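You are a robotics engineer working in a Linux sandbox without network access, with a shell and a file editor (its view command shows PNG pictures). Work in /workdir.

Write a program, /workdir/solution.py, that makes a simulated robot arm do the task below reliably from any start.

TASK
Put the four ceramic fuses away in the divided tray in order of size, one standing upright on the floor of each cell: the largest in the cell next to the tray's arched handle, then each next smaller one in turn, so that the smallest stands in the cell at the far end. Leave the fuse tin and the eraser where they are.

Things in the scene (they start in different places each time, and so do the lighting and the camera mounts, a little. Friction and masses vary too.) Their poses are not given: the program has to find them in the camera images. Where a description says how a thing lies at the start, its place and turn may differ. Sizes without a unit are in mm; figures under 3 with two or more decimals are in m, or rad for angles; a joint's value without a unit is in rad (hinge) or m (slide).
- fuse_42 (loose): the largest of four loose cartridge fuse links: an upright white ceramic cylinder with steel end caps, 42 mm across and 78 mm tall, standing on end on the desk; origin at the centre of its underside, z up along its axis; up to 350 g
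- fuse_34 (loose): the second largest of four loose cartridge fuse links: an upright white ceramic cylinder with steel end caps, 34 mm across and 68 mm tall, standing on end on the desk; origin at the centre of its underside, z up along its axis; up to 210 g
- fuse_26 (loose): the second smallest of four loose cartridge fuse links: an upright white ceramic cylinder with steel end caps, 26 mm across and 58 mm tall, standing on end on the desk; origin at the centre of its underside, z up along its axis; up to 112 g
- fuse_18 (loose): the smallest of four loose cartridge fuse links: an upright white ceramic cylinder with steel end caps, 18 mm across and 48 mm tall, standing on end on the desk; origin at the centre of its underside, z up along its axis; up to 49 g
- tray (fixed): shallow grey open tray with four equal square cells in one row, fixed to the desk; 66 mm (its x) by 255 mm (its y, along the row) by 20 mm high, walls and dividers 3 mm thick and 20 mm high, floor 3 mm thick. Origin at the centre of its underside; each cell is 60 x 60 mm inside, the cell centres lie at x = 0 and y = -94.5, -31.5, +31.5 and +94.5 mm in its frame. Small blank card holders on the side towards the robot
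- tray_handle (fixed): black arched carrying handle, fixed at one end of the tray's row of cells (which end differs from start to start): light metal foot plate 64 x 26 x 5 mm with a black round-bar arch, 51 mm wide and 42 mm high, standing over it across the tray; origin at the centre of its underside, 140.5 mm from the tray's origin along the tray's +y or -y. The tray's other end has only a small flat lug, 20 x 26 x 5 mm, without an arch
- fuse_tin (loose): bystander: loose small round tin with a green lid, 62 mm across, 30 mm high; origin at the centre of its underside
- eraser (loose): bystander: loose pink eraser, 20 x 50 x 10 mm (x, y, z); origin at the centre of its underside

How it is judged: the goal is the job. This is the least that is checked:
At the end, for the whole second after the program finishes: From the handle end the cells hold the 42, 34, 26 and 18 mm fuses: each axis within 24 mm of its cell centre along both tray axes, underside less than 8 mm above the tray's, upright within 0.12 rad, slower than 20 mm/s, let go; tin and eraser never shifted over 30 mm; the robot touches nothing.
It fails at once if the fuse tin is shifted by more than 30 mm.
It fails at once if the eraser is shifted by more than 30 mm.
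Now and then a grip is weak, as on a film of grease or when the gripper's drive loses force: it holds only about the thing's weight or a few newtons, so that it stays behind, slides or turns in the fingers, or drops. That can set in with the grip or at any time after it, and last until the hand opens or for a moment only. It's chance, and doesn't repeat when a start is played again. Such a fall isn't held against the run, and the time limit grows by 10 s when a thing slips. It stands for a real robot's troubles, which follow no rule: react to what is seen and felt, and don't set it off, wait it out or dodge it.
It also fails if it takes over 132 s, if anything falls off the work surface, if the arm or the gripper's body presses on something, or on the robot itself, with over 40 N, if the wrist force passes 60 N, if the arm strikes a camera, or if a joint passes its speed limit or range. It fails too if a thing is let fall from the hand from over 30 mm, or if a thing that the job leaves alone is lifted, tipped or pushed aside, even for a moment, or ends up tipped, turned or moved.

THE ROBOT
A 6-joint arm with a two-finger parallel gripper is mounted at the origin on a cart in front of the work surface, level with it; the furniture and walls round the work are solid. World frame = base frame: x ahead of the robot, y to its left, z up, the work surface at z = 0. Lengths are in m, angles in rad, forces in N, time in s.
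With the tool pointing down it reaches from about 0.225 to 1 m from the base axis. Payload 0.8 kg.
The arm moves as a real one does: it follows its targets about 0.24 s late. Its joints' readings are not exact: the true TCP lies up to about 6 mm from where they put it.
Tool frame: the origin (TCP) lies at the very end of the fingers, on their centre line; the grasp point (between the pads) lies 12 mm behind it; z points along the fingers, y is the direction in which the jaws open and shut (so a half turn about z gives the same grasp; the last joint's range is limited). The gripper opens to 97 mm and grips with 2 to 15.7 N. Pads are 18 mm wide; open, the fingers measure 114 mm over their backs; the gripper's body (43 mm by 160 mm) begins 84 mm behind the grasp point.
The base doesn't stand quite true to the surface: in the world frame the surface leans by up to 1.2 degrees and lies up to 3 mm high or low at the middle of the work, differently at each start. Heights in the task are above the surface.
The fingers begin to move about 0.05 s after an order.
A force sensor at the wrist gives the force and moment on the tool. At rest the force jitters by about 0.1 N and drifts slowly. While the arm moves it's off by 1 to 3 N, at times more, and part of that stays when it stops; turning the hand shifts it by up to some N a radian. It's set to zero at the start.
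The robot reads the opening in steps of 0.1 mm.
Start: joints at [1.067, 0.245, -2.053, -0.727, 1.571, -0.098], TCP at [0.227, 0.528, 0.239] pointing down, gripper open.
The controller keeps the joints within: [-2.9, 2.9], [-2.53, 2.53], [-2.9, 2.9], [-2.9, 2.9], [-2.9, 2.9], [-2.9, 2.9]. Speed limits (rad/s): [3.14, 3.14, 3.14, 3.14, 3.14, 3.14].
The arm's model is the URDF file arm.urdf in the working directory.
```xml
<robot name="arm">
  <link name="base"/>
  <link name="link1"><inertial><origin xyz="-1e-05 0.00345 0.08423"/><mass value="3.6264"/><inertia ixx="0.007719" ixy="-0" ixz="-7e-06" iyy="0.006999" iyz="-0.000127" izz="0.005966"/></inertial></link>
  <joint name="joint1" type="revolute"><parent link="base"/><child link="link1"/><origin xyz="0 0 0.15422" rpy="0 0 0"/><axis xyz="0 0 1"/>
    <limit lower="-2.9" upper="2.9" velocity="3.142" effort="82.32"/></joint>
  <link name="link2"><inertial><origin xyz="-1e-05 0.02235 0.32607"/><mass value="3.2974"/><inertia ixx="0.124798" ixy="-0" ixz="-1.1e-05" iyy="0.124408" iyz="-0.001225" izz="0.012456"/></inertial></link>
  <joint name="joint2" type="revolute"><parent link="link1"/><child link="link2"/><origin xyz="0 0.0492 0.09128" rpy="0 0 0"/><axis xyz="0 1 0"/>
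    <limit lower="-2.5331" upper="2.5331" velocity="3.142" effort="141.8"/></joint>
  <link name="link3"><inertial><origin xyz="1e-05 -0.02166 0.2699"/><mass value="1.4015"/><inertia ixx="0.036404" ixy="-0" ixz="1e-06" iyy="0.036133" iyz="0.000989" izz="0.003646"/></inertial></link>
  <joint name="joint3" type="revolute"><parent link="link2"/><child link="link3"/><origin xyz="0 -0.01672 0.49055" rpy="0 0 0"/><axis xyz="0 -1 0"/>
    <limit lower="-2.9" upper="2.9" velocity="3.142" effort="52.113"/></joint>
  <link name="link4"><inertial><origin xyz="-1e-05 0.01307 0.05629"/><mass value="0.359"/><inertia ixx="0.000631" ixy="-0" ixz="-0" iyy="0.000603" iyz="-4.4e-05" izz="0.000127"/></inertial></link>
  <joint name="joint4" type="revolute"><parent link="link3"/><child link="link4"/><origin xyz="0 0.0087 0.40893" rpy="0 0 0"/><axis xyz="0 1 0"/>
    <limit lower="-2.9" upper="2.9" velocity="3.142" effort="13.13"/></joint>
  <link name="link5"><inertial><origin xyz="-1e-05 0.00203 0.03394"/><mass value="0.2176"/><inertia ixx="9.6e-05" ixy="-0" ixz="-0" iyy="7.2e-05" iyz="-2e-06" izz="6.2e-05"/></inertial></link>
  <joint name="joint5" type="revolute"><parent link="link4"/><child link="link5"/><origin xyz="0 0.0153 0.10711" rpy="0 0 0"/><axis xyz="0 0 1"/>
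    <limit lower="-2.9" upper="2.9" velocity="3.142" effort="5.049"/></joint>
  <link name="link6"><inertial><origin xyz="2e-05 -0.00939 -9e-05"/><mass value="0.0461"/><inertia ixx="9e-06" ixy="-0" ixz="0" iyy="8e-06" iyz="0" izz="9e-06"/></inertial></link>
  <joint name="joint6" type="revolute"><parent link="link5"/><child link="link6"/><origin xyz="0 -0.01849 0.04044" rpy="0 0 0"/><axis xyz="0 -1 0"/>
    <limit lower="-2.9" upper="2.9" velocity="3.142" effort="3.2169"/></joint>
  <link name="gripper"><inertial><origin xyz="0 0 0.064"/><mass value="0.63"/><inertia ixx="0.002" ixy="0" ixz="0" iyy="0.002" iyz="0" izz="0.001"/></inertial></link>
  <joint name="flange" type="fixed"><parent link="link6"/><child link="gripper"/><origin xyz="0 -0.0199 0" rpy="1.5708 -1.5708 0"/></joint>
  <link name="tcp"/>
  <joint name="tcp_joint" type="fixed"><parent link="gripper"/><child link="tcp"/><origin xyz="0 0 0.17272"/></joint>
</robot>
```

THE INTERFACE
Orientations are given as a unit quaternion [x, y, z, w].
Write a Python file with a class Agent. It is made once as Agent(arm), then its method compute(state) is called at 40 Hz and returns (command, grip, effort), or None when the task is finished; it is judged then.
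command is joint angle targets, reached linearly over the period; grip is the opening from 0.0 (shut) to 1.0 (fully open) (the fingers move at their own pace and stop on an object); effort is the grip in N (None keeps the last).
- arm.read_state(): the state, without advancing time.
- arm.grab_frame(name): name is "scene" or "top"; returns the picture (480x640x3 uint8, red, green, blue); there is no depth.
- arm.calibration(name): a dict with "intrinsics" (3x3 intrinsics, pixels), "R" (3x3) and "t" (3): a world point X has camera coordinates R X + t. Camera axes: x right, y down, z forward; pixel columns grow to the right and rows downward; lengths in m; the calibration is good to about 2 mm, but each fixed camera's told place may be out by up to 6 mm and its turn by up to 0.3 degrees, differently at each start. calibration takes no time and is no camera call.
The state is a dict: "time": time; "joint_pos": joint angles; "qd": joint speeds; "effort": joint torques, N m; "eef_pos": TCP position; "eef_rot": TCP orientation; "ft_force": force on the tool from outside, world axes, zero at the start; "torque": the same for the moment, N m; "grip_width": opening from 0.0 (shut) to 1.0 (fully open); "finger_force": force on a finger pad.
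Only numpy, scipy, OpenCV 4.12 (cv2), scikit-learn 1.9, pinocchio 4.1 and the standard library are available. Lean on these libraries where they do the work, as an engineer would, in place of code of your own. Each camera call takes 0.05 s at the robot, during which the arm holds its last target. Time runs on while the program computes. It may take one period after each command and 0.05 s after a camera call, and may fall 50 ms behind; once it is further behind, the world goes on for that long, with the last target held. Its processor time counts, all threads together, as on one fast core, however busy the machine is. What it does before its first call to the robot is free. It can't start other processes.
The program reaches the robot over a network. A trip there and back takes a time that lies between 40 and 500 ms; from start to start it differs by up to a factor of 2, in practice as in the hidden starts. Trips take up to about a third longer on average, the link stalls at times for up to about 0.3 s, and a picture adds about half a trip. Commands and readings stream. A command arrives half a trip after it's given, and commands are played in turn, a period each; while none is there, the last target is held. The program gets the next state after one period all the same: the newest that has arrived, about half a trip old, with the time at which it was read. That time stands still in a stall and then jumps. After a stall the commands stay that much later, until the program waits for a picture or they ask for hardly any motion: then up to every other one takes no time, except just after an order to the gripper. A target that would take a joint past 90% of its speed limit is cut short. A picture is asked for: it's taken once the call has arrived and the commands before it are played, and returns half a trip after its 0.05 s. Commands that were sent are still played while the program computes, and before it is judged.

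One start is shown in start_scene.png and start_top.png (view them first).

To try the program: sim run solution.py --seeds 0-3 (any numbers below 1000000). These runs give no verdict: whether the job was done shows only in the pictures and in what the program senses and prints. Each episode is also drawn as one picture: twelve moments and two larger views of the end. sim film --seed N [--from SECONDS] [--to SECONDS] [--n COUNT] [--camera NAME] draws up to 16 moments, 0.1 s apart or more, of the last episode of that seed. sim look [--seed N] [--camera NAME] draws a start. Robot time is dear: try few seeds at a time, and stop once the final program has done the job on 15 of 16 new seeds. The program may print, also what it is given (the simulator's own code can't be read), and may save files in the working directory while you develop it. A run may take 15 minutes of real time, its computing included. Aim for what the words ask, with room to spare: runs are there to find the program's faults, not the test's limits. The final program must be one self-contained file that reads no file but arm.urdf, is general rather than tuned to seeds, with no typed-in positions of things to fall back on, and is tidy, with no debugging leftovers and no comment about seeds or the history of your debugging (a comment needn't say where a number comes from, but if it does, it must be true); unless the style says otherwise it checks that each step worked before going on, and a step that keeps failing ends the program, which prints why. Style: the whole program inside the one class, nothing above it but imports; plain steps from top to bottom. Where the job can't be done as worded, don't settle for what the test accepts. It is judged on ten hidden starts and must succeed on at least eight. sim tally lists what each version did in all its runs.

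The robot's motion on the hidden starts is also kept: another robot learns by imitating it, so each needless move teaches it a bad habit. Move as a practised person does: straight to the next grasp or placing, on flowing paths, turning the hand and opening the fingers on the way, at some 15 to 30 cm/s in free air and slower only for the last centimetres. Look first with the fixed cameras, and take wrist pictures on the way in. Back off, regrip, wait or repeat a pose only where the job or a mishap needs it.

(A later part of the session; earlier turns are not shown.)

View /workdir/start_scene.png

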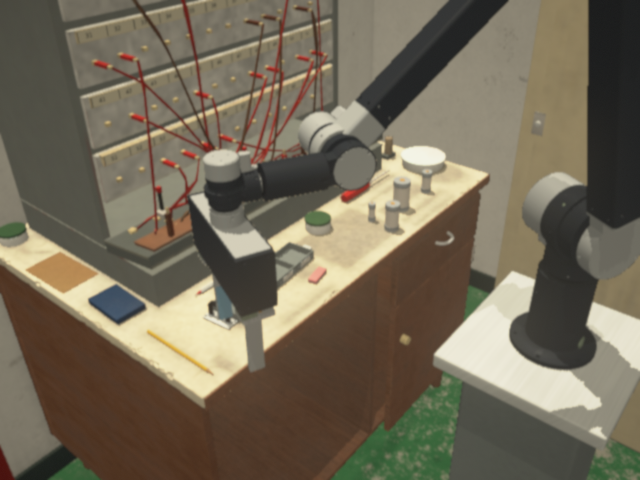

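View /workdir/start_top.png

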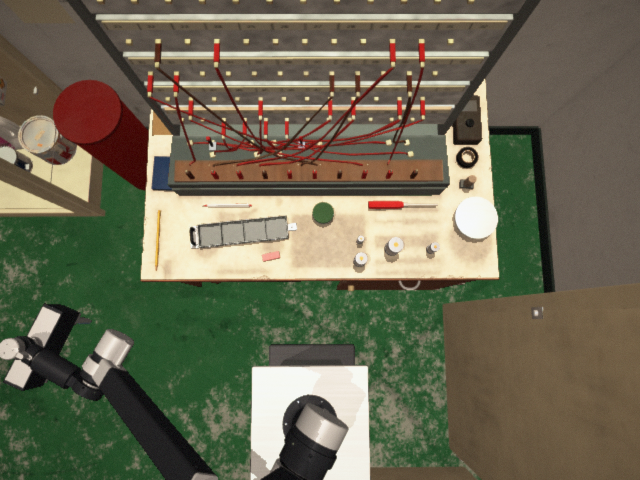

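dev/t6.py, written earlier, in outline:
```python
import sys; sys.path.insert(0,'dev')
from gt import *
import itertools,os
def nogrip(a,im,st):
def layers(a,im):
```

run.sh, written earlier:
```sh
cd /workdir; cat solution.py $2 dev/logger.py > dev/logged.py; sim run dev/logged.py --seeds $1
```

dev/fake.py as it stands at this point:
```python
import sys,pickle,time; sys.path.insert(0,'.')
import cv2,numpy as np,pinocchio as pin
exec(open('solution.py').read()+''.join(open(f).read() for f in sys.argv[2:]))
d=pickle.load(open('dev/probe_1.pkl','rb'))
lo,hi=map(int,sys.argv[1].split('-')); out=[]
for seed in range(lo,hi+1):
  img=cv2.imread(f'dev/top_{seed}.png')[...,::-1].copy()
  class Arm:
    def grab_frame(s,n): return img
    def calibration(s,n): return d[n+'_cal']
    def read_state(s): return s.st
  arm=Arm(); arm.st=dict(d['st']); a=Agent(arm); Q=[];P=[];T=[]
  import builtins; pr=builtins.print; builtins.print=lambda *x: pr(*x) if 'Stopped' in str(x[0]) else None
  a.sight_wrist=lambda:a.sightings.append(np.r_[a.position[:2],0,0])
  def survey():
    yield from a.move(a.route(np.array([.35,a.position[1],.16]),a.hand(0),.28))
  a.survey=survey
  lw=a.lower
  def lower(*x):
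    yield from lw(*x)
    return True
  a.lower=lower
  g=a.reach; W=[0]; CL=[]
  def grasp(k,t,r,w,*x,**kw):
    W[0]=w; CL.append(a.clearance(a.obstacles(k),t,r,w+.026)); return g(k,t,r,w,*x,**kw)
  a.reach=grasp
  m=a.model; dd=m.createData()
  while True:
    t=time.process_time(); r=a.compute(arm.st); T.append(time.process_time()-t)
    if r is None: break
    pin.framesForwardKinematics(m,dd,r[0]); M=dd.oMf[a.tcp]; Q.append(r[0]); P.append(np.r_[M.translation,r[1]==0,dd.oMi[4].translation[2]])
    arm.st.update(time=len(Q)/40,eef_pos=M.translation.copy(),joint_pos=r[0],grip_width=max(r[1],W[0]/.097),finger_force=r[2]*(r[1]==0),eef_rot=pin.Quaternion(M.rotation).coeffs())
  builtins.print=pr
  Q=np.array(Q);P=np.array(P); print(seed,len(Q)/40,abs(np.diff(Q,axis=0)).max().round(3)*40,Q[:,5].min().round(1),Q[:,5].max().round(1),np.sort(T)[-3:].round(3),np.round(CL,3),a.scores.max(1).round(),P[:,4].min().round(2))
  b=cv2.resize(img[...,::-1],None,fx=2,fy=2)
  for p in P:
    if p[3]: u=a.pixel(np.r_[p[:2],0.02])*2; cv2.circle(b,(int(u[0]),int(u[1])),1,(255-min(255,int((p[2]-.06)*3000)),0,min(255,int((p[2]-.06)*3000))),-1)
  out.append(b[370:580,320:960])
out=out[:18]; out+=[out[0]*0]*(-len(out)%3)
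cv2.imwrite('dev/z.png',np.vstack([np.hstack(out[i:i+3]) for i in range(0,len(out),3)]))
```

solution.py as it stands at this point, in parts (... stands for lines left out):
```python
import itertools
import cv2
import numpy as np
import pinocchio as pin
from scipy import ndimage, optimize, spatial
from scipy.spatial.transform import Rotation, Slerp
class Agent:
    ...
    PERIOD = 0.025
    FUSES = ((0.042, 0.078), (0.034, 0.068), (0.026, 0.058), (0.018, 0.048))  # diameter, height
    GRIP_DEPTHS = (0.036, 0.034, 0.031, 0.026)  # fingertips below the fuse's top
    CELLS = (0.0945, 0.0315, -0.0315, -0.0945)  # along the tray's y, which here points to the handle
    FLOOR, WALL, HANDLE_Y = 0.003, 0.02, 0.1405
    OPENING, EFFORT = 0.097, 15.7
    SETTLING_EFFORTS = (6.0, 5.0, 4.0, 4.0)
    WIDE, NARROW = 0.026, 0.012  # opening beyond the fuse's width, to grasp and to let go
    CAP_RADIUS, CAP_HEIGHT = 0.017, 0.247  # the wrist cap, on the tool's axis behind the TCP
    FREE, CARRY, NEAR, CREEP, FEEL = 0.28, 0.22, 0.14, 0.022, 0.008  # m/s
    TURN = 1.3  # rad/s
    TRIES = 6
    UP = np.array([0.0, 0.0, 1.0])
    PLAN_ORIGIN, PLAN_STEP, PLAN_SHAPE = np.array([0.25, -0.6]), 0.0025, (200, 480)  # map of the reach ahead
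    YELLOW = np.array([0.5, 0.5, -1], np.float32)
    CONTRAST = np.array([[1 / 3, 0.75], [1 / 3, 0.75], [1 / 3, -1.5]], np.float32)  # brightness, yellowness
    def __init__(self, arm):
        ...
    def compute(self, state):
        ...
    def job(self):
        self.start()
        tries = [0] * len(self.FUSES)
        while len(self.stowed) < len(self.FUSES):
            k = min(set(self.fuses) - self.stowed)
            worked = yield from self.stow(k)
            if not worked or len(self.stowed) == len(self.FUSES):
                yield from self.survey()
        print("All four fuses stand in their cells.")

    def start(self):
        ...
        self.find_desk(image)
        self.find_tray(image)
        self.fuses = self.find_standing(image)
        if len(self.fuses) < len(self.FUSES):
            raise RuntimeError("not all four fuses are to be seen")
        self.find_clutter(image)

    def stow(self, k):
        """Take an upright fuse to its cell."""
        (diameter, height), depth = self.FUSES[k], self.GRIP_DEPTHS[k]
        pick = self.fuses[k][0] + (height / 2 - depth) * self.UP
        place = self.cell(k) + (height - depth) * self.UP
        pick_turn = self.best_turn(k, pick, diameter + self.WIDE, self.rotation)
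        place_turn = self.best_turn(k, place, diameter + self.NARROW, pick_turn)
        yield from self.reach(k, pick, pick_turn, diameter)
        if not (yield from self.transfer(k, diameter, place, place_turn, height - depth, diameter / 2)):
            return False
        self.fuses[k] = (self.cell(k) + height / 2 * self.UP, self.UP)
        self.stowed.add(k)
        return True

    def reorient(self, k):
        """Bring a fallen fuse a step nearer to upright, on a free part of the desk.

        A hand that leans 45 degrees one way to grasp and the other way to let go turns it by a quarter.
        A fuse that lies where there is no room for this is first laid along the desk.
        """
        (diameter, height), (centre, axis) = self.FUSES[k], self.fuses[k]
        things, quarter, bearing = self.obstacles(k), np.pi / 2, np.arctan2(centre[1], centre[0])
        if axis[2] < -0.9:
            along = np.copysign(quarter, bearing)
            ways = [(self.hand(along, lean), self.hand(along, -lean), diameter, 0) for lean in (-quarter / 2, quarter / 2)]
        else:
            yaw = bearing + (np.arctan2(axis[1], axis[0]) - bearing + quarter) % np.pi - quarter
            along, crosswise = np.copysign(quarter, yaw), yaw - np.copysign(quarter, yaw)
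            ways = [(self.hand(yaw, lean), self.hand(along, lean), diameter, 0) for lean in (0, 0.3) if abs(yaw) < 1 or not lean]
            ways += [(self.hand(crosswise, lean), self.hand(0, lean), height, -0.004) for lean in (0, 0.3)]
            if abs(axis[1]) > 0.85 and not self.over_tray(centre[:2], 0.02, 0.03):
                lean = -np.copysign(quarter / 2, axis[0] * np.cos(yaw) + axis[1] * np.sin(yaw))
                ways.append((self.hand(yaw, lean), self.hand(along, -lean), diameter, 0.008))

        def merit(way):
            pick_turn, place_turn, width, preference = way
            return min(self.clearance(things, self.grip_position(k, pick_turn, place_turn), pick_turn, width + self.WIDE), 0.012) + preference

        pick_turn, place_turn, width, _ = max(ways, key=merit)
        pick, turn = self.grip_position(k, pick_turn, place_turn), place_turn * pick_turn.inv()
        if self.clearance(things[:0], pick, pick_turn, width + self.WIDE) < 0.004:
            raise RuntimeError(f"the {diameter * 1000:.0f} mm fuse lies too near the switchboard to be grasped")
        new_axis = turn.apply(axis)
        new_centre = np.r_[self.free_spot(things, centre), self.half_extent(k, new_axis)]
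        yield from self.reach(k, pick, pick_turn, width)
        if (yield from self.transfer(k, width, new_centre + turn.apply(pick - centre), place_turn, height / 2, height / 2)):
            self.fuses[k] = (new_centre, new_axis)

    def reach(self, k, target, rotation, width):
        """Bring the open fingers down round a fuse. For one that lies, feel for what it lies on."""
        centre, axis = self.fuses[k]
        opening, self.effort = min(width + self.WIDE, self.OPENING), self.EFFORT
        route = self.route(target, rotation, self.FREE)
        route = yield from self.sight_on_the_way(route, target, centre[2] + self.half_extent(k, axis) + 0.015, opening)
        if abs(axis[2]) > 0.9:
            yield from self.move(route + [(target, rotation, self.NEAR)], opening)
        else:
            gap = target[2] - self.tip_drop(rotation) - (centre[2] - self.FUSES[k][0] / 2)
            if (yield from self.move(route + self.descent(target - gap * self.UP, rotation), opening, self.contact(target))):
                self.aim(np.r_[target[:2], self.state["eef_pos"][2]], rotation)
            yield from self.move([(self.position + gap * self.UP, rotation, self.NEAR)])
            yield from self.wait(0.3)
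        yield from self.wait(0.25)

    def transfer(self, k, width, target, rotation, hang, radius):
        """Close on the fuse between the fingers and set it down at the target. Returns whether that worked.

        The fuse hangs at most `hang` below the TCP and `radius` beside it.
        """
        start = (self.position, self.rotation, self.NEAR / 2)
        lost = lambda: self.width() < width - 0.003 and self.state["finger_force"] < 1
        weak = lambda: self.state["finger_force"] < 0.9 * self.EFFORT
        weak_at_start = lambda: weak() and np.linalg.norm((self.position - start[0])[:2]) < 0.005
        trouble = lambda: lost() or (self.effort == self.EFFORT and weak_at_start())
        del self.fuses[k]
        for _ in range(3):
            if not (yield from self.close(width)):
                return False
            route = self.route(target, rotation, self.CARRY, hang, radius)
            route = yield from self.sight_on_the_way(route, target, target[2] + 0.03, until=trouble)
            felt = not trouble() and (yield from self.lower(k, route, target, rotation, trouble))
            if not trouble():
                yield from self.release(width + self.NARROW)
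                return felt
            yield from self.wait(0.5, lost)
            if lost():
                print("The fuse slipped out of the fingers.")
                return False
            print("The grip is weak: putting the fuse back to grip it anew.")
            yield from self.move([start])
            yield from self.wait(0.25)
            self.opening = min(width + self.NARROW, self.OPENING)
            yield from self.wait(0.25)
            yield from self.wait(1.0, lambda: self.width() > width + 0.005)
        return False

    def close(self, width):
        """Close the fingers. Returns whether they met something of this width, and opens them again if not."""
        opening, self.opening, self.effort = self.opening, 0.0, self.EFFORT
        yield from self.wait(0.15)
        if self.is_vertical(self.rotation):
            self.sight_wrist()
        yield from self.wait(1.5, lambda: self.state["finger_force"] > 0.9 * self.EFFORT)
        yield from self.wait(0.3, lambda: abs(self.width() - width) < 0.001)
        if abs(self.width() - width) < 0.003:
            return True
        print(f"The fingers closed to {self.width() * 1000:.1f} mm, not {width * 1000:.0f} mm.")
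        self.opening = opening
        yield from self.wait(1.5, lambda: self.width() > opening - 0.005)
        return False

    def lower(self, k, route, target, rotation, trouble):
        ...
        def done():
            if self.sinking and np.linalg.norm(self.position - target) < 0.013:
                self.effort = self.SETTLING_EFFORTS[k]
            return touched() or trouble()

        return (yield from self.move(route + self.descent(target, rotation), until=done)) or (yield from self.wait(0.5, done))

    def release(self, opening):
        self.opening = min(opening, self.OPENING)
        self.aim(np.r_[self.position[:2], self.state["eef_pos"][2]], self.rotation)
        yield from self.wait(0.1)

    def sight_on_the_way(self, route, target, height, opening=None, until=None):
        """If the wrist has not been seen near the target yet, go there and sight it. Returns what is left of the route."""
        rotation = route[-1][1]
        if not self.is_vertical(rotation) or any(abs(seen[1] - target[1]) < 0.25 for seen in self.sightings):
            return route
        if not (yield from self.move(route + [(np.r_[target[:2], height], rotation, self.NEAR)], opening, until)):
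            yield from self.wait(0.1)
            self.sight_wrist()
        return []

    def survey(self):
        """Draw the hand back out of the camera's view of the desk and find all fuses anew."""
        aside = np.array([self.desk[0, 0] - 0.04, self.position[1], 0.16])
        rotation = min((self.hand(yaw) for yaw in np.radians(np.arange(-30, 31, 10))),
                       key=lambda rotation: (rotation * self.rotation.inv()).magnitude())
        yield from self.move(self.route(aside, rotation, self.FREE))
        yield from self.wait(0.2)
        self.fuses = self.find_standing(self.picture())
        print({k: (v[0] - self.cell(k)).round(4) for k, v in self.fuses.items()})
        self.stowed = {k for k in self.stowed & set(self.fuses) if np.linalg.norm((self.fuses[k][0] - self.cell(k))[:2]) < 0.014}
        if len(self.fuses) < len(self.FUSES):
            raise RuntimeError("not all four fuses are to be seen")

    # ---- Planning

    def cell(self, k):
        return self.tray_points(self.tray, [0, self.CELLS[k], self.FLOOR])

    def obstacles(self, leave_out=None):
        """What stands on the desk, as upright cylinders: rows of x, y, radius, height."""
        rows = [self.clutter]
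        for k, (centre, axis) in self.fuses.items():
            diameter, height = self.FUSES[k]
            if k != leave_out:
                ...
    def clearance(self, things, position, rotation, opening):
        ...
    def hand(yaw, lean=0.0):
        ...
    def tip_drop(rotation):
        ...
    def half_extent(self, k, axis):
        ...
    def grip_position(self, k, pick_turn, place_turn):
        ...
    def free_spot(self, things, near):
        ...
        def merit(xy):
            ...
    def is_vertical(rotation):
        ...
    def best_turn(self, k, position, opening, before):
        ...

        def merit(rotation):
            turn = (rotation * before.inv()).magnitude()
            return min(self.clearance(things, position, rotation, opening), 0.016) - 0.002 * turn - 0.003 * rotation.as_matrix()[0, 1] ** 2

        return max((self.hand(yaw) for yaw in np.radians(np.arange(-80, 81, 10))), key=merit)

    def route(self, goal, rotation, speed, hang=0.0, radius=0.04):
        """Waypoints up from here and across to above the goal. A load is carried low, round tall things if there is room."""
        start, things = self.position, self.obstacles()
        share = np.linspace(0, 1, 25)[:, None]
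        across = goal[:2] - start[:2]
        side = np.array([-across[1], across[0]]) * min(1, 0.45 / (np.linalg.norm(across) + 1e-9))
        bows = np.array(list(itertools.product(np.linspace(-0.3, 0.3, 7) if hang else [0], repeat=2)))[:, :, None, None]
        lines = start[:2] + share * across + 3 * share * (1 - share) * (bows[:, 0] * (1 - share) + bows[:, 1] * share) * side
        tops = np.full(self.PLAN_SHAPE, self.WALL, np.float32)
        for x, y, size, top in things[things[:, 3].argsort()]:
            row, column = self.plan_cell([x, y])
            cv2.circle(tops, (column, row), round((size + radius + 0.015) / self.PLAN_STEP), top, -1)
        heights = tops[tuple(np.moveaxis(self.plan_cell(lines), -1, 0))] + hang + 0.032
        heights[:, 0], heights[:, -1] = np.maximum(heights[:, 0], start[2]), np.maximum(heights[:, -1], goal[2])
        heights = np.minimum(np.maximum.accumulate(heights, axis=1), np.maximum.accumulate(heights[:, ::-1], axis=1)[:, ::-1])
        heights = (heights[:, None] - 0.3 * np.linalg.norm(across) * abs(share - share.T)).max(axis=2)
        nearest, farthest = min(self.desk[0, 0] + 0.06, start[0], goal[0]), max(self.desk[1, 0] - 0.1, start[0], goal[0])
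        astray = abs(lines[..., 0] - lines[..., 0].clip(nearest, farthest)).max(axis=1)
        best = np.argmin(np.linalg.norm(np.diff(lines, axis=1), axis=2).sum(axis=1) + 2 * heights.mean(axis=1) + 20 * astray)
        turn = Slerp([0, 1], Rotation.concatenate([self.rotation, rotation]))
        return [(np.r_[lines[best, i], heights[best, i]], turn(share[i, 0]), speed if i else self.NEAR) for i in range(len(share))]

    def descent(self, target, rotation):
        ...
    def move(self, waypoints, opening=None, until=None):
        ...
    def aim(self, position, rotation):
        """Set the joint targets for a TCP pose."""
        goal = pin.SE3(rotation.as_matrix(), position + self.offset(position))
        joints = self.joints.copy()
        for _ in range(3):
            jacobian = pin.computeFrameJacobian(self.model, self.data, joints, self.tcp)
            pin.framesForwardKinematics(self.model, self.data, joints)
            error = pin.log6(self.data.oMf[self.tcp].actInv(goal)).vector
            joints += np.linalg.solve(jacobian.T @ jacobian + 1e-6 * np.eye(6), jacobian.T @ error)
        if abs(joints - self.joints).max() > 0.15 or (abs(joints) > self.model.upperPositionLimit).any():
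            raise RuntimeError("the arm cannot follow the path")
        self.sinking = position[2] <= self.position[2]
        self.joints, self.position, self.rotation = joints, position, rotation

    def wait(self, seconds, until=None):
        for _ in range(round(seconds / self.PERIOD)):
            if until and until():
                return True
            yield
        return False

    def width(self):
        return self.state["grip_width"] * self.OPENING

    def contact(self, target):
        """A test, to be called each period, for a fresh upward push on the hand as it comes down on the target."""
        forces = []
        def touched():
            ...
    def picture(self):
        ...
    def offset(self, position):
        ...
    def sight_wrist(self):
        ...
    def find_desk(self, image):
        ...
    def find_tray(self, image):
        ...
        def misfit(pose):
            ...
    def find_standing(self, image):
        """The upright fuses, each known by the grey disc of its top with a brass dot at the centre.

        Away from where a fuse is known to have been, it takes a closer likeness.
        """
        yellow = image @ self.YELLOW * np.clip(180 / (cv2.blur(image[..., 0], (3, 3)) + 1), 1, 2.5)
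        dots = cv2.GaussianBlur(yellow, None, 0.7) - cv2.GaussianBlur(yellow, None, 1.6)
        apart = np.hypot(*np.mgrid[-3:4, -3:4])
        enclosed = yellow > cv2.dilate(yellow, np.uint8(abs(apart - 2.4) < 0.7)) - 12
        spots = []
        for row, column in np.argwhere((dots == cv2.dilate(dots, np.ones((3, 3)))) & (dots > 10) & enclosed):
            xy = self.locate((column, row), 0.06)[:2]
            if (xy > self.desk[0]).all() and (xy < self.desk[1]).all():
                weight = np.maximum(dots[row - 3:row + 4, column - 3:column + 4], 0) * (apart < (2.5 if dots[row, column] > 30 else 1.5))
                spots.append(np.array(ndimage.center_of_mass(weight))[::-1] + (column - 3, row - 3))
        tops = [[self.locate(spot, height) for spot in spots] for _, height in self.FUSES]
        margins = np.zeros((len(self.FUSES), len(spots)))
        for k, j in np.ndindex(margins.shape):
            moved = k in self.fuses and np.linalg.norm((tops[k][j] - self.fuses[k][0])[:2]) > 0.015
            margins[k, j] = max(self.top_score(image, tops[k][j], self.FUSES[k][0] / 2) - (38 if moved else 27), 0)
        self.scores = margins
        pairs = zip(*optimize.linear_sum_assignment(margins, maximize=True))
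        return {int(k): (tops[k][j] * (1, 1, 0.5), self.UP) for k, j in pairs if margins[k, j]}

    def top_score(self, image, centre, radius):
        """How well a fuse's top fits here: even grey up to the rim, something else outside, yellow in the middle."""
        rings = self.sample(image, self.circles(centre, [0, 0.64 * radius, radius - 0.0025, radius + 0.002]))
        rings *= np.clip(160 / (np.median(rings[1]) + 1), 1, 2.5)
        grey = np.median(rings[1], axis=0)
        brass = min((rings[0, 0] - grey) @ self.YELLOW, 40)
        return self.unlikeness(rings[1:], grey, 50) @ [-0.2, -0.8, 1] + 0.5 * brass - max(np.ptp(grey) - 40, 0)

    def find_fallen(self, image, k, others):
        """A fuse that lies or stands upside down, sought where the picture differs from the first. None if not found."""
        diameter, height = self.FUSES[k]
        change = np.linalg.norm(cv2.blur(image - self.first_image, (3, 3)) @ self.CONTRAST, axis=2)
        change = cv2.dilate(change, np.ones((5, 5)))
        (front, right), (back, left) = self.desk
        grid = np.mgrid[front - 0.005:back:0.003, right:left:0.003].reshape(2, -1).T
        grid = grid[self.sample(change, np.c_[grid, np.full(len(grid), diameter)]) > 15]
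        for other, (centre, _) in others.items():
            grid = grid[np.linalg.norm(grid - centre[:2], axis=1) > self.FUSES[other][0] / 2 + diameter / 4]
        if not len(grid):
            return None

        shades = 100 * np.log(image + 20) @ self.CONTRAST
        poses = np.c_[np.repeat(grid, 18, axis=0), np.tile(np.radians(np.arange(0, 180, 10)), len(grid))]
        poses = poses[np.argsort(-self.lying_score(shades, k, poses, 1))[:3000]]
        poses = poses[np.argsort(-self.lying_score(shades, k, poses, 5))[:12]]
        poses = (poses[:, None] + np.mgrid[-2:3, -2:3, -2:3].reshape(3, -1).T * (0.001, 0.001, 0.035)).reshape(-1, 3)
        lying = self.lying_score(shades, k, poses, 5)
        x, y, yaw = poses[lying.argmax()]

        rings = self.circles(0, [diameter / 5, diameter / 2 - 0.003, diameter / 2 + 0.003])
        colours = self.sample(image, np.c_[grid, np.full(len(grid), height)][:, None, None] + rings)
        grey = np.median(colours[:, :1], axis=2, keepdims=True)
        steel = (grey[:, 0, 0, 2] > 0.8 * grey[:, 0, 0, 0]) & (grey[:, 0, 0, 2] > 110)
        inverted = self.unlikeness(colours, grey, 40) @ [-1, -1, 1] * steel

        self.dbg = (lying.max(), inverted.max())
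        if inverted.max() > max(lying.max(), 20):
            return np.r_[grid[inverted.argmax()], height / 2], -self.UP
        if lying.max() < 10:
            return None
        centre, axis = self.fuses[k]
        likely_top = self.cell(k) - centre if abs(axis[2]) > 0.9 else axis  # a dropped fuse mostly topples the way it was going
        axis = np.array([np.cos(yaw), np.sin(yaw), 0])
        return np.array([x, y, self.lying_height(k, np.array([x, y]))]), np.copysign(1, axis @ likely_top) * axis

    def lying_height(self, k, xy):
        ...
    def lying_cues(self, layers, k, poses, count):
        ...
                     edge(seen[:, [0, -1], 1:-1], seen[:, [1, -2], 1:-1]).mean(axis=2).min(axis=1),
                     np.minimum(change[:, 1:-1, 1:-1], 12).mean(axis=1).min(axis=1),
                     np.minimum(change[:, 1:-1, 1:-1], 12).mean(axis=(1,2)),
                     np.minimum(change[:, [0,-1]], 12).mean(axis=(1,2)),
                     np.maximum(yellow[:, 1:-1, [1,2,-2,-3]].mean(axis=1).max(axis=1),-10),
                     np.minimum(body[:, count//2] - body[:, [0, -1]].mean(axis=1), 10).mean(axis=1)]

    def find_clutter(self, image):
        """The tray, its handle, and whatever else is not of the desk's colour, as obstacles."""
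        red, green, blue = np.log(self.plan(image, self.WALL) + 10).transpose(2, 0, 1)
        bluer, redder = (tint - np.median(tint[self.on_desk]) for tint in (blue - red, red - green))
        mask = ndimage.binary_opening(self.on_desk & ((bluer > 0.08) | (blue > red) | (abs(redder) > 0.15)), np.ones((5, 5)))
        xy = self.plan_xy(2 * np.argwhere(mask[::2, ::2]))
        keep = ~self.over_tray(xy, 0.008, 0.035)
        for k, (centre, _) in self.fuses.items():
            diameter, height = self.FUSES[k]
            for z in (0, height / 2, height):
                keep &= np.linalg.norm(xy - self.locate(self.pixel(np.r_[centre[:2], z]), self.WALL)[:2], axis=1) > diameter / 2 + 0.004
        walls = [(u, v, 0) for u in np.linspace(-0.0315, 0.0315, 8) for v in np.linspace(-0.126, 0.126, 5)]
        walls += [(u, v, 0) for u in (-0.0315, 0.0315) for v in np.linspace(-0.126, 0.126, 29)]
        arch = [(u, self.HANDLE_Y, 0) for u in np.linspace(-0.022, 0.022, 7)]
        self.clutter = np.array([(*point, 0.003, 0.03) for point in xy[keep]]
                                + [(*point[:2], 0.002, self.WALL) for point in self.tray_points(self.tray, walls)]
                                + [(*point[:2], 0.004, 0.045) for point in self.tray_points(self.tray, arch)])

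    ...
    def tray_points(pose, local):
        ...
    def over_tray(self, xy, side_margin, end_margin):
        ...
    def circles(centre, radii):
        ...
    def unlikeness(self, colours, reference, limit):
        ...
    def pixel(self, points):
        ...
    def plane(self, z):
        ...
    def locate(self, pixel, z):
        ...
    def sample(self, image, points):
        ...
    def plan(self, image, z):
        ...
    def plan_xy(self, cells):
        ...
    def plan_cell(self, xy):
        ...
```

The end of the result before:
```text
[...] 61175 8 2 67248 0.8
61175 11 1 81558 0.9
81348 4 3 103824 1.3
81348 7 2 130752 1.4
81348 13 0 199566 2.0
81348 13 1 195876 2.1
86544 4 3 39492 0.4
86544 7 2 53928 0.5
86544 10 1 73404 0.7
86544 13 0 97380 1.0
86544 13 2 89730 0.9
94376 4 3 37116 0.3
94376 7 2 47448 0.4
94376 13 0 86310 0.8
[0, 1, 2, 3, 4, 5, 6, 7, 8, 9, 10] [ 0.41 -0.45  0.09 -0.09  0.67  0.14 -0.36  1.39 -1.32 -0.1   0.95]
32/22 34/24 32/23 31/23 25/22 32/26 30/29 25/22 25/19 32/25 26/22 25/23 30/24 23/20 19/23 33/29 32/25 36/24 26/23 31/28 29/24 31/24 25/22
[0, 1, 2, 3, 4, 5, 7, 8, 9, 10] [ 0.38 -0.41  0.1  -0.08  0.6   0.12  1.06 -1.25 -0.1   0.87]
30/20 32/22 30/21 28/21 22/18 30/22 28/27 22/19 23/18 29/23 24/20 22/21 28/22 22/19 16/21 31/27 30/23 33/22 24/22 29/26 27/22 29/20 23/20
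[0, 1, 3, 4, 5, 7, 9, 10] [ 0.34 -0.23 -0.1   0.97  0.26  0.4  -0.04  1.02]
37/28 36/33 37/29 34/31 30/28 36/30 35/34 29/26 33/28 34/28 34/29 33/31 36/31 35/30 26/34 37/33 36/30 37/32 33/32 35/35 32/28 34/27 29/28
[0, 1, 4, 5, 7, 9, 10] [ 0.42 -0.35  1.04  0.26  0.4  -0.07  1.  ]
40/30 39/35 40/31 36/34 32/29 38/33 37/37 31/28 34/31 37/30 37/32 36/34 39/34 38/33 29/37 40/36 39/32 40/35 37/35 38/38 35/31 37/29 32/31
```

```bash
cd /workdir; python - <<'E'
s=open('solution.py').read()
def rep(a,b,n=1):
    global s
    assert a in s,a
    s=s.replace(a,b) if n==0 else s.replace(a,b,n)
i=s.index('    def find_fallen'); j=s.index('    def find_clutter')
s=s[:i]+'''    def find_upside_down(self, image, k):
        """A fuse that shows a blank disc where it was stood up. None if there is none."""
        (diameter, height), (centre, axis) = self.FUSES[k], self.fuses[k]
        tops = np.r_[centre[:2], height] + 0.001 * np.mgrid[-10:11, -10:11, 0:1].reshape(3, -1).T
        colours = self.sample(image, tops[:, None, None] + self.circles(0, [diameter / 10, diameter / 2 - 0.003, diameter / 2 + 0.003]))
        grey = np.median(colours[:, 1:2], axis=2, keepdims=True)
        scores = self.unlikeness(colours, grey, 40) @ [-1, -1, 1]
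        self.dbg = [scores.max()]
        return (tops[scores.argmax()] * (1, 1, 0.5), -self.UP) if abs(axis[2]) > 0.9 and scores.max() > 20 else None

    def find_lying(self, image, k, others):
        """A fuse on its side, sought where the picture differs from the first one. None if there is none."""
        diameter = self.FUSES[k][0]
        now, first = (100 * np.log(picture + 20) @ np.float32([[0, 1], [1, 1], [0, -2]]) for picture in (image, self.first_image))
        desk_tint = np.median(self.plan(first[..., 1], 0.0)[self.on_desk])
        layers = np.dstack([now[..., 0], now[..., 1] - desk_tint, np.linalg.norm((now - first) * np.float32([0.5, 1]), axis=2)])
        (front, right), (back, left) = self.desk
        grid = np.mgrid[front - 0.005:back:0.003, right:left:0.003].reshape(2, -1).T
        grid = grid[self.sample(cv2.dilate(layers[..., 2], np.ones((5, 5))), np.c_[grid, np.full(len(grid), diameter)]) > 10]
        for other, (centre, _) in others.items():
            grid = grid[np.linalg.norm(grid - centre[:2], axis=1) > (self.FUSES[other][0] + diameter) / 2 - 0.005]
        if not len(grid):
            return None
        poses = np.c_[np.repeat(grid, 18, axis=0), np.tile(np.radians(np.arange(0, 180, 10)), len(grid))]
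        scores = np.concatenate([self.lying_score(layers, k, part) for part in np.array_split(poses, 18)])
        poses = (poses[np.argsort(-scores)[:12], None] + np.mgrid[-2:3, -2:3, -2:3].reshape(3, -1).T * (0.001, 0.001, 0.035)).reshape(-1, 3)
        scores = self.lying_score(layers, k, poses)
        self.dbg += [scores.max()]
        if scores.max() < 17:
            return None
        x, y, yaw = poses[scores.argmax()]
        centre = np.array([x, y, self.lying_height(k, np.array([x, y]))])
        return centre, self.top_end(layers[..., 1], k, centre, np.array([np.cos(yaw), np.sin(yaw), 0]))

    def lying_height(self, k, xy):
        return self.FUSES[k][0] / 2 + 0.6 * self.WALL * self.over_tray(xy, 0, 0)

    def lying_score(self, layers, k, poses):
        """How well a lying fuse fits each x, y and yaw: a bright, even, round body between two grey 12 mm caps.

        It is sampled on a grid whose outer rows and columns lie just outside the fuse.
        """
        radius, half = np.array(self.FUSES[k]) / 2
        end = half + np.array([-0.009, -0.004, 0.004])
        u, v = np.meshgrid(np.r_[-end[::-1], np.linspace(-1, 1, 5) * (half - 0.015), end],
                           np.r_[-radius - 0.003, np.linspace(-1, 1, 5) * (radius - 0.003), radius + 0.003])
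        x, y, yaw = poses.T[..., None, None]
        z = self.lying_height(k, poses[:, :2])[:, None, None] + np.sqrt(np.maximum(radius ** 2 - v ** 2, 0))
        seen = self.sample(layers, np.stack([x + u * np.cos(yaw) - v * np.sin(yaw), y + u * np.sin(yaw) + v * np.cos(yaw), z], axis=-1))
        light, tint, change = np.moveaxis(seen, -1, 0)
        body, caps = light[:, 1:-1, 3:-3], light[:, 1:-1, [[1, 2], [-2, -3]]].mean(axis=3)
        edge = lambda outside, inside: np.minimum(np.linalg.norm((outside - inside)[..., :2], axis=-1), 15)
        cap_steps = (body[:, :, [0, -1]] - caps).clip(-15, 15).mean(axis=1).min(axis=1)
        cap_tint = tint[:, 1:-1, [1, 2, -2, -3]].mean(axis=1).max(axis=1).clip(-10, None)
        unevenness = np.minimum(body.std(axis=2), 15).mean(axis=1)
        roundness = np.minimum(body[:, 2] - body[:, [0, -1]].mean(axis=1), 10).mean(axis=1)
        ends = edge(seen[:, 1:-1, [0, -1]], seen[:, 1:-1, [1, -2]]).mean(axis=1).min(axis=1)
        sides = edge(seen[:, [0, -1], 1:-1], seen[:, [1, -2], 1:-1]).mean(axis=2).min(axis=1)
        change = np.minimum(change, 12)
        newness = change[:, 1:-1, 1:-1].mean(axis=(1, 2)) - change[:, [0, -1]].mean(axis=(1, 2))
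        return 0.4 * (cap_steps - unevenness) - 0.1 * cap_tint + 0.8 * roundness + 0.6 * ends + 0.15 * sides + 1.1 * newness

    def top_end(self, tint, k, centre, axis):
        """The direction of a lying fuse's top: by the brass dot if the camera sees an end face, else by how it got there."""
        (diameter, height), (centre_before, axis_before) = self.FUSES[k], self.fuses[k]
        view = np.linalg.solve(self.camera[:, :3], -self.camera[:, 3]) - centre
        facing = np.copysign(1, axis @ view) * axis
        along, across = np.meshgrid(height / 2 + np.linspace(-0.004, 0.005, 7), np.array([0, -0.003, 0.003, -0.4 * diameter, 0.4 * diameter]))
        face = self.sample(tint, centre + along[..., None] * facing + across[..., None] * np.cross(self.UP, facing))
        dot = (face[:3].max(axis=0) - face[3:].max(axis=0)).max()
        self.dbg += [dot, facing @ view / np.linalg.norm(view)]
        dropped = abs(axis_before[2]) > 0.9
        if dot > 15:
            return facing
        if dropped and facing @ view > 0.15 * np.linalg.norm(view):
            return -facing
        likely = self.cell(k) - centre_before if dropped else axis_before  # a dropped fuse mostly topples the way it was going
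        return np.copysign(1, axis @ likely) * axis

'''+s[j:]
open('solution.py','w').write(s)
E
cat > dev/t8.py <<'E'
import sys; sys.path.insert(0,'dev')
from t6 import *
for f,i,k,x,y,ang in GT:
    a,im,st=load(f,i); im=nogrip(a,im,st); c,yaw=pose(a,k,x,y,ang); F=a.find_standing(im); F.pop(k,0)
    for g in GT:
        if g[0]==f and g[1]<=i and g[2]!=k and g[2] not in F: F[g[2]]=(pose(a,*g[2:])[0],None)
    old=a.fuses[k]; a.fuses[k]=(c,a.UP); a.find_upside_down(im,k); a.fuses[k]=old
    r=a.find_lying(im,k,F)
    print(f,i,k,np.round(a.dbg,2),*(() if r is None else (((r[0]-c)[:2]*1e3).round(),np.degrees((np.arctan2(r[1][1],r[1][0])-yaw+np.pi/2)%np.pi-np.pi/2).round(),r[1].round(1))))
for i,k,c in ((4,0,(.4825,-.1875)),(8,3,(.4825,-.3625))):
    a,im,st=load('21596',i); im=nogrip(a,im,st); a.fuses[k]=(np.r_[c,0],a.UP); print(a.find_upside_down(im,k),a.find_lying(im,k,a.find_standing(im)),a.dbg)
E
OMP_NUM_THREADS=1 python dev/t8.py
```

```text
21596 2 0 [-6.69 32.01 39.65  0.12] [-1.  1.] -2.0 [0. 1. 0.]
21596 6 3 [14.73 34.93 24.3   0.24] [-0.  1.] -2.0 [0. 1. 0.]
21596 12 1 [-1.950e+00  3.291e+01  1.645e+01  3.000e-02] [2. 3.] 0.0 [0. 1. 0.]
21596 12 2 [ 4.54 32.39 29.38  0.21] [-1. -0.] -2.0 [0. 1. 0.]
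58230 4 3 [ 3.57 25.73  0.4   0.12] [1. 1.] -1.0 [-0.  1.  0.]
58230 7 2 [ 0.84 32.64 11.28  0.04] [-1.  1.] 1.0 [-0.3  1.   0. ]
58230 10 2 [3.990e+00 3.285e+01 1.223e+01 3.000e-02] [-1.  1.] -3.0 [-0.2  1.   0. ]
58230 10 1 [ 0.13 24.33  2.17  0.03] [-4.  1.] 0.0 [-0.9  0.3  0. ]
58230 13 0 [-1.910e+00  3.062e+01  3.810e+00  2.000e-02] [-0.  1.] -4.0 [0.1 1.  0. ]
61175 8 2 [1.05e+00 3.26e+01 6.49e+00 2.00e-02] [2. 2.] -2.0 [-0.2  1.   0. ]
61175 11 1 [-3.560e+00  2.825e+01  3.460e+00  2.000e-02] [0. 0.] 2.0 [-0.6  0.8  0. ]
81348 4 3 [16.42 24.82  4.31  0.12] [-0. -2.] -1.0 [-0.3  1.   0. ]
81348 7 2 [ 1.7  31.31 -2.3   0.23] [-2.  1.] 2.0 [0.9 0.4 0. ]
81348 13 0 [-7.06 26.19  7.29  0.03] [-0.  0.] 2.0 [-0.  1.  0.]
81348 13 1 [-2.81 23.21  0.67  0.14] [36. 71.] 56.0 [1.  0.3 0. ]
86544 4 3 [1.136e+01 3.501e+01 4.290e+00 1.000e-02] [-2. -1.] -1.0 [0.1 1.  0. ]
86544 7 2 [ 0.76 33.03 -8.06  0.08] [1. 1.] -1.0 [0.6 0.8 0. ]
86544 10 1 [-1.830e+00  3.491e+01 -5.800e-01  3.000e-02] [2. 0.] 2.0 [-0.5  0.9  0. ]
86544 13 0 [-0.62 29.55  3.51  0.14] [ 0. -1.] -1.0 [0.1 1.  0. ]
86544 13 2 [  0.7   33.21 -18.4    0.06] [-1.  0.] 0.0 [-0.  1.  0.]
94376 4 3 [ 1.377e+01  3.117e+01 -4.300e-01  2.000e-02] [-1. -0.] 6.0 [-0.1  1.   0. ]
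94376 7 2 [ 4.550e+00  3.252e+01 -1.760e+00  2.000e-02] [0. 0.] -2.0 [0.2 1.  0. ]
94376 13 0 [-1.3  26.83  6.92  0.18] [-0.  0.] 0.0 [0.6 0.8 0. ]
(array([ 0.4865, -0.1905,  0.039 ]), array([-0., -0., -1.])) None [np.float64(29.742060661315918), np.float32(15.630852)]
(array([ 0.4845, -0.3625,  0.024 ]), array([-0., -0., -1.])) (array([ 0.4805, -0.2035,  0.009 ]), array([ 0.40690731, -0.91346945, -0.        ])) [np.float64(30.450677394866943), np.float32(23.782162), np.float32(5.3206086), np.float64(0.1720715653480106)]
```

```bash
cd /workdir; python - <<'E'
import re
s=open('solution.py').read()
def rep(a,b,n=1):
    global s
    assert a in s,a
    s=s.replace(a,b) if n==0 else s.replace(a,b,n)
def cut(a,b,new):
    global s
    i=s.index(a); j=s.index(b,i); s=s[:i]+new+s[j:]
cut("            k = min(set(self.fuses)","        print(\"All four",'''            k = self.next_fuse()
            tries[k] += 1
            if tries[k] > self.TRIES:
                raise RuntimeError(f"{self.name(k)} is still not in its cell after {self.TRIES} tries")
            if self.is_upright(k):
                went_well = yield from self.stow(k)
            else:
                went_well = False
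                yield from self.reorient(k)
            if not went_well or len(self.stowed) == len(self.FUSES):
                yield from self.survey()
''')
rep('''    def stow(self, k):
        """Take an upright fuse to its cell."""''','''    def next_fuse(self):
        """The largest fuse left, unless a fallen or stray one has to be dealt with first."""
        left = set(self.fuses) - self.stowed
        return min(left, key=lambda k: (self.is_upright(k), not self.over_tray(self.fuses[k][0][:2], 0.01, 0.01), k))

    def stow(self, k):
        """Take an upright fuse to its cell. Returns whether it was felt to land on the cell's floor."""''')
cut("        yield from self.reach(k, pick, pick_turn, diameter)","    def reorient",'''        yield from self.reach(k, pick, pick_turn, diameter + self.WIDE)
        landing = yield from self.transfer(k, diameter, place, place_turn, height - depth, diameter / 2)
        if landing is None:
            return False
        self.fuses[k] = (self.cell(k) + height / 2 * self.UP, self.UP)
        self.stowed.add(k)
        return abs(landing) < 0.015

''')
rep('''        if axis[2] < -0.9:
''','''        on_tray = self.over_tray(centre[:2], 0.01, 0.01)
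        room = self.NARROW if on_tray else self.WIDE
        if axis[2] < -0.9:
''')
rep("not self.over_tray(centre[:2], 0.02, 0.03):","not on_tray:")
rep("pick_turn, width + self.WIDE), 0.012)","pick_turn, width + room), 0.012)")
rep("pick_turn, width + self.WIDE) < 0.004","pick_turn, width + room) < 0.004")
rep('f"the {diameter * 1000:.0f} mm fuse lies too','f"{self.name(k)} lies too')
rep("self.reach(k, pick, pick_turn, width)","self.reach(k, pick, pick_turn, width + room)")
rep("place_turn, height / 2, height / 2)):","place_turn, height / 2, height / 2)) is not None:")
rep("def reach(self, k, target, rotation, width):","def reach(self, k, target, rotation, opening):")
rep("min(width + self.WIDE, self.OPENING), self.EFFORT","min(opening, self.OPENING), self.EFFORT")
rep('''set it down at the target. Returns whether that worked.

        The fuse hangs at most `hang` below the TCP and `radius` beside it.''','''set it down at the target.

        The fuse reaches at most `hang` below the TCP and `radius` beside it. Returns how far above
        the target it was let go, or None if it did not get there.''')
cut("        del self.fuses[k]\n","    def close(",'''        for _ in range(3):
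            if not (yield from self.close(width)):
                return None
            route = self.route(target, rotation, self.CARRY, k, hang, radius)
            route = yield from self.sight_on_the_way(route, target, target[2] + 0.03, until=trouble)
            felt = not trouble() and (yield from self.lower(k, route, target, rotation, trouble))
            if not trouble():
                height = self.state["eef_pos"][2] if felt else self.position[2]
                self.aim(np.r_[target[:2], height], rotation)
                self.opening = min(width + self.NARROW, self.OPENING)
                yield from self.wait(0.1)
                return height - target[2]
            if (yield from self.wait(0.5, lost)):
                print(f"Lost hold of {self.name(k)}.")
                return None
            print(f"The grip on {self.name(k)} is weak: putting it back to grip it anew.")
            yield from self.move([start], until=lost)
            if (yield from self.wait(0.3, lost)):
                return None
            self.opening = min(width + self.NARROW, self.OPENING)
            yield from self.wait(1.0, lambda: self.width() > width + 0.005)
        return None

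''')
cut("    def release(","    def sight_on_the_way","")
rep("self.position - target) < 0.013","self.position - target) < 0.009")
cut("    def survey(self):","    # ---- Planning",'''    def survey(self):
        """Draw the hand back out of the camera's view and find all fuses anew, from a second place if one is missed."""
        rotation = min((self.hand(yaw) for yaw in np.radians(np.arange(-30, 31, 10))), key=lambda turn: (turn * self.rotation.inv()).magnitude())
        for y in (self.position[1], self.position[1] - np.copysign(0.3, self.position[1])):
            yield from self.move(self.route(np.array([self.desk[0, 0] - 0.08, y, 0.15]), rotation, self.FREE))
            yield from self.wait(0.2)
            image = self.picture()
            found = self.find_standing(image)
            for k in sorted(set(self.fuses) - set(found)):
                if pose := self.find_upside_down(image, k) or self.find_lying(image, k, found):
                    found[k] = pose
            missing = set(self.fuses) - set(found)
            if not missing:
                self.fuses = found
                self.stowed = {k for k in self.stowed if self.is_upright(k) and np.linalg.norm((found[k][0] - self.cell(k))[:2]) < 0.014}
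                return
        raise RuntimeError(f"{self.name(min(missing))} is nowhere to be seen")

''')
rep('''    def cell(self, k):''','''    def name(self, k):
        return f"the {self.FUSES[k][0] * 1000:.0f} mm fuse"

    def is_upright(self, k):
        return self.fuses[k][1][2] > 0.9

    def cell(self, k):''')
rep("def route(self, goal, rotation, speed, hang=0.0, radius=0.04):","def route(self, goal, rotation, speed, held=None, hang=0.0, radius=0.04):")
rep("start, things = self.position, self.obstacles()","start, things = self.position, self.obstacles(held)")
rep("A load is carried low, round tall things if there is room.","A fuse is carried low, and round things where there is room.")
rep('''        heights = tops[tuple(np.moveaxis(self.plan_cell(lines), -1, 0))] + hang + 0.032
''','''        below = tops[tuple(np.moveaxis(self.plan_cell(lines), -1, 0))]
        heights = below + hang + 0.032
''')
rep('''        best = np.argmin(np.linalg.norm(np.diff(lines, axis=1), axis=2).sum(axis=1) + 2 * heights.mean(axis=1) + 20 * astray)
''','''        lengths = np.linalg.norm(np.diff(lines, axis=1), axis=2).sum(axis=1)
        best = np.argmin(lengths + 2 * heights.mean(axis=1) + 0.15 * (below > self.WALL + 0.001).mean(axis=1) + 20 * astray)
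''')
s=re.sub(r" *self\.dbg.*\n","",s); s=re.sub(r' *print\("cap".*\n',"",s); rep("        self.scores = margins\n","")
open('solution.py','w').write(s)
s=open('dev/fake.py').read()
s=s.replace("W[0]=w;","W[0]=a.FUSES[k][0];").replace("w+.026","w").replace("a.scores.max(1).round(),","")
open('dev/fake.py','w').write(s)
s=open('dev/logger.py').read()
s=s.replace("    def _save",'''    def survey(s):
        yield from super().survey()
        print('%.1f survey'%s.state['time'],{k:(((c-s.cell(k))[:2]*1e3).round().tolist() if k in s.stowed else (c.round(3).tolist(),a.round(1).tolist())) for k,(c,a) in sorted(s.fuses.items())})
    def transfer(s,k,w,t,r,*a):
        v=yield from super().transfer(k,w,t,r,*a)
        print('%.1f transfer'%s.state['time'],k,'w%.0f'%(w*1e3),None if v is None else round(v*1e3,1),'' if s.is_vertical(r) else 'lean'); return v
    def _save''')
open('dev/logger.py','w').write(s)
E
cat > dev/inject.py <<'E'

_A0 = Agent
class Agent(_A0):
    _y=None; _n=0; _k=None
    def stow(s,k):
        if s._k is None:
            s._rng=np.random.default_rng(int(s.tray[0]*1e3)); s._k=int(s._rng.integers(4))
        if k==s._k:
            y=s.fuses[k][0][1]; s._y=y+(s.cell(k)[1]-y)*s._rng.uniform(.1,.95); s._k=-1; s._w=s.FUSES[k][0]
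        return (yield from super().stow(k))
    def compute(s,st):
        r=super().compute(st)
        if r and s._y is not None and s.opening==0 and s.position[1]>s._y: s._y=None; s._n=10; print('%.1f INJECT'%st['time'])
        if r and s._n: s._n-=1; return r[0],(s._w+.003)/.097,r[2]
        return r
E
OMP_NUM_THREADS=1 python dev/fake.py 0-5; bash dev/run.sh 30-33 dev/inject.py
```

```text
0 39.725 1.36 -0.8 0.6 [0.064 0.07  0.295] [0.058 0.058 0.019 0.074] 0.22
1 42.4 1.4000000000000001 -1.0 1.0 [0.064 0.069 0.279] [0.037 0.032 0.015 0.082] 0.22
2 41.45 1.44 -1.5 0.7 [0.07  0.073 0.3  ] [0.016 0.048 0.018 0.067] 0.22
3 40.225 1.28 -0.6 1.1 [0.065 0.079 0.294] [0.018 0.043 0.042 0.056] 0.22
4 41.925 1.44 -0.8 0.7 [0.065 0.066 0.361] [0.019 0.038 0.069 0.055] 0.22
5 41.7 1.56 -0.9 1.4 [0.073 0.081 0.374] [0.031 0.019 0.075 0.039] 0.22
seed 30: ran (54.28 s, 0.84 s of it while the program computed)
  peaks (forces smoothed over 0.04 s; joint_speed as a share of its limit): {'wrist_N': 16.2, 'joint_speed': 0.42}
  printed:
    10.6 transfer 0 w42 -4.3 
    17.6 transfer 1 w34 -2.2 
    26.2 transfer 2 w26 -4.7 
    31.2 INJECT
    Lost hold of the 18 mm fuse.
    31.8 transfer 3 w18 None 
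    33.4 survey {0: [-1.0, 3.0], 1: [-0.0, 3.0], 2: [-2.0, 2.0], 3: ([0.473, -0.091, 0.009], [-0.1, 1.0, 0.0])}
    43.3 transfer 3 w18 3.6 lean
    45.6 survey {0: [-1.0, 3.0], 1: [-0.0, 3.0], 2: [-2.0, 2.0], 3: ([0.475, -0.091, 0.024], [0.0, 0.0, 1.0])}
    50.8 transfer 3 w18 -1.9 
    52.8 survey {0: [-1.0, 3.0], 1: [-0.0, 3.0], 2: [-2.0, 2.0], 3: [0.0, 2.0]}
    All four fuses stand in their cells.
    saved /workdir/dev/log_4946.pkl
seed 31: ran (66.88 s, 1.42 s of it while the program computed)
  peaks (forces smoothed over 0.04 s; joint_speed as a share of its limit): {'wrist_N': 37.26, 'joint_speed': 0.49}
  printed:
    7.7 transfer 0 w42 2.5 
    15.2 transfer 1 w34 3.4 
    23.0 transfer 2 w26 3.9 
    29.4 INJECT
    Lost hold of the 18 mm fuse.
    29.9 transfer 3 w18 None 
    31.3 survey {0: [4.0, 1.0], 1: [4.0, 2.0], 2: [1.0, 1.0], 3: ([0.418, 0.039, 0.009], [-0.8, 0.6, 0.0])}
    40.6 transfer 3 w18 -0.5 
    43.0 survey {0: [4.0, 1.0], 1: [4.0, 2.0], 2: [1.0, 1.0], 3: ([0.467, -0.14, 0.009], [0.0, 1.0, 0.0])}
    52.9 transfer 3 w18 1.5 lean
    55.3 survey {0: [4.0, 1.0], 1: [4.0, 2.0], 2: [1.0, 1.0], 3: ([0.468, -0.14, 0.024], [0.0, 0.0, 1.0])}
    The grip on the 18 mm fuse is weak: putting it back to grip it anew.
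    63.5 transfer 3 w18 3.5 
    65.5 survey {0: [4.0, 1.0], 1: [4.0, 2.0], 2: [1.0, 1.0], 3: [4.0, -1.0]}
    All four fuses stand in their cells.
    saved /workdir/dev/log_25490.pkl
seed 32: ran (64.2 s, 1.45 s of it while the program computed)
  peaks (forces smoothed over 0.04 s; joint_speed as a share of its limit): {'wrist_N': 47.91, 'joint_speed': 0.46}
  printed:
    11.1 transfer 0 w42 0.5 
    15.6 INJECT
    Lost hold of the 34 mm fuse.
    16.1 transfer 1 w34 None 
    17.6 survey {0: [0.0, 4.0], 1: ([0.467, 0.018, 0.017], [-0.5, 0.8, 0.0]), 2: ([0.507, -0.373, 0.029], [0.0, 0.0, 1.0]), 3: ([0.476, -0.194, 0.024], [0.0, 0.0, 1.0])}
    26.5 transfer 1 w34 3.9 
    28.7 survey {0: [0.0, 4.0], 1: ([0.459, 0.023, 0.017], [0.0, 1.0, 0.0]), 2: ([0.507, -0.373, 0.029], [0.0, 0.0, 1.0]), 3: ([0.477, -0.194, 0.024], [0.0, 0.0, 1.0])}
    38.3 transfer 1 w34 6.8 lean
    40.5 survey {0: [0.0, 4.0], 1: ([0.46, 0.024, 0.034], [0.0, 0.0, 1.0]), 2: ([0.507, -0.373, 0.029], [0.0, 0.0, 1.0]), 3: ([0.476, -0.194, 0.024], [0.0, 0.0, 1.0])}
    45.6 transfer 1 w34 4.5 
    54.3 transfer 2 w26 0.5 
    61.0 transfer 3 w18 4.1 
    62.8 survey {0: [0.0, 4.0], 1: [1.0, 5.0], 2: [1.0, 4.0], 3: [1.0, 3.0]}
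    All four fuses stand in their cells.
    saved /workdir/dev/log_26749.pkl
seed 33: ran (66.83 s, 1.26 s of it while the program computed)
  peaks (forces smoothed over 0.04 s; joint_speed as a share of its limit): {'wrist_N': 36.23, 'joint_speed': 0.52}
  printed:
    11.0 transfer 0 w42 3.1 
    17.8 transfer 1 w34 -0.9 
    26.3 transfer 2 w26 -2.5 
    31.6 INJECT
    Lost hold of the 18 mm fuse.
    32.2 transfer 3 w18 None 
    33.9 survey {0: [-0.0, 2.0], 1: [-1.0, 2.0], 2: [-1.0, 2.0], 3: ([0.523, 0.045, 0.009], [0.3, 1.0, 0.0])}
    43.4 transfer 3 w48 -0.1 
    45.4 survey {0: [0.0, 1.0], 1: [-1.0, 2.0], 2: [-1.0, 2.0], 3: ([0.477, -0.063, 0.009], [0.0, 1.0, 0.0])}
    55.1 transfer 3 w18 4.6 lean
    57.5 survey {0: [-0.0, 2.0], 1: [-1.0, 2.0], 2: [-1.0, 2.0], 3: ([0.478, -0.064, 0.024], [0.0, 0.0, 1.0])}
    63.5 transfer 3 w18 -1.1 
    65.4 survey {0: [-0.0, 2.0], 1: [-1.0, 2.0], 2: [-1.0, 2.0], 3: [0.0, 2.0]}
    All four fuses stand in their cells.
    saved /workdir/dev/log_72070.pkl
seed 30 drawn, picture: /workdir/pics/film_25_30.png
seed 31 drawn, picture: /workdir/pics/film_25_31.png
seed 32 drawn, picture: /workdir/pics/film_25_32.png
seed 33 drawn, picture: /workdir/pics/film_25_33.png
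4 run
```

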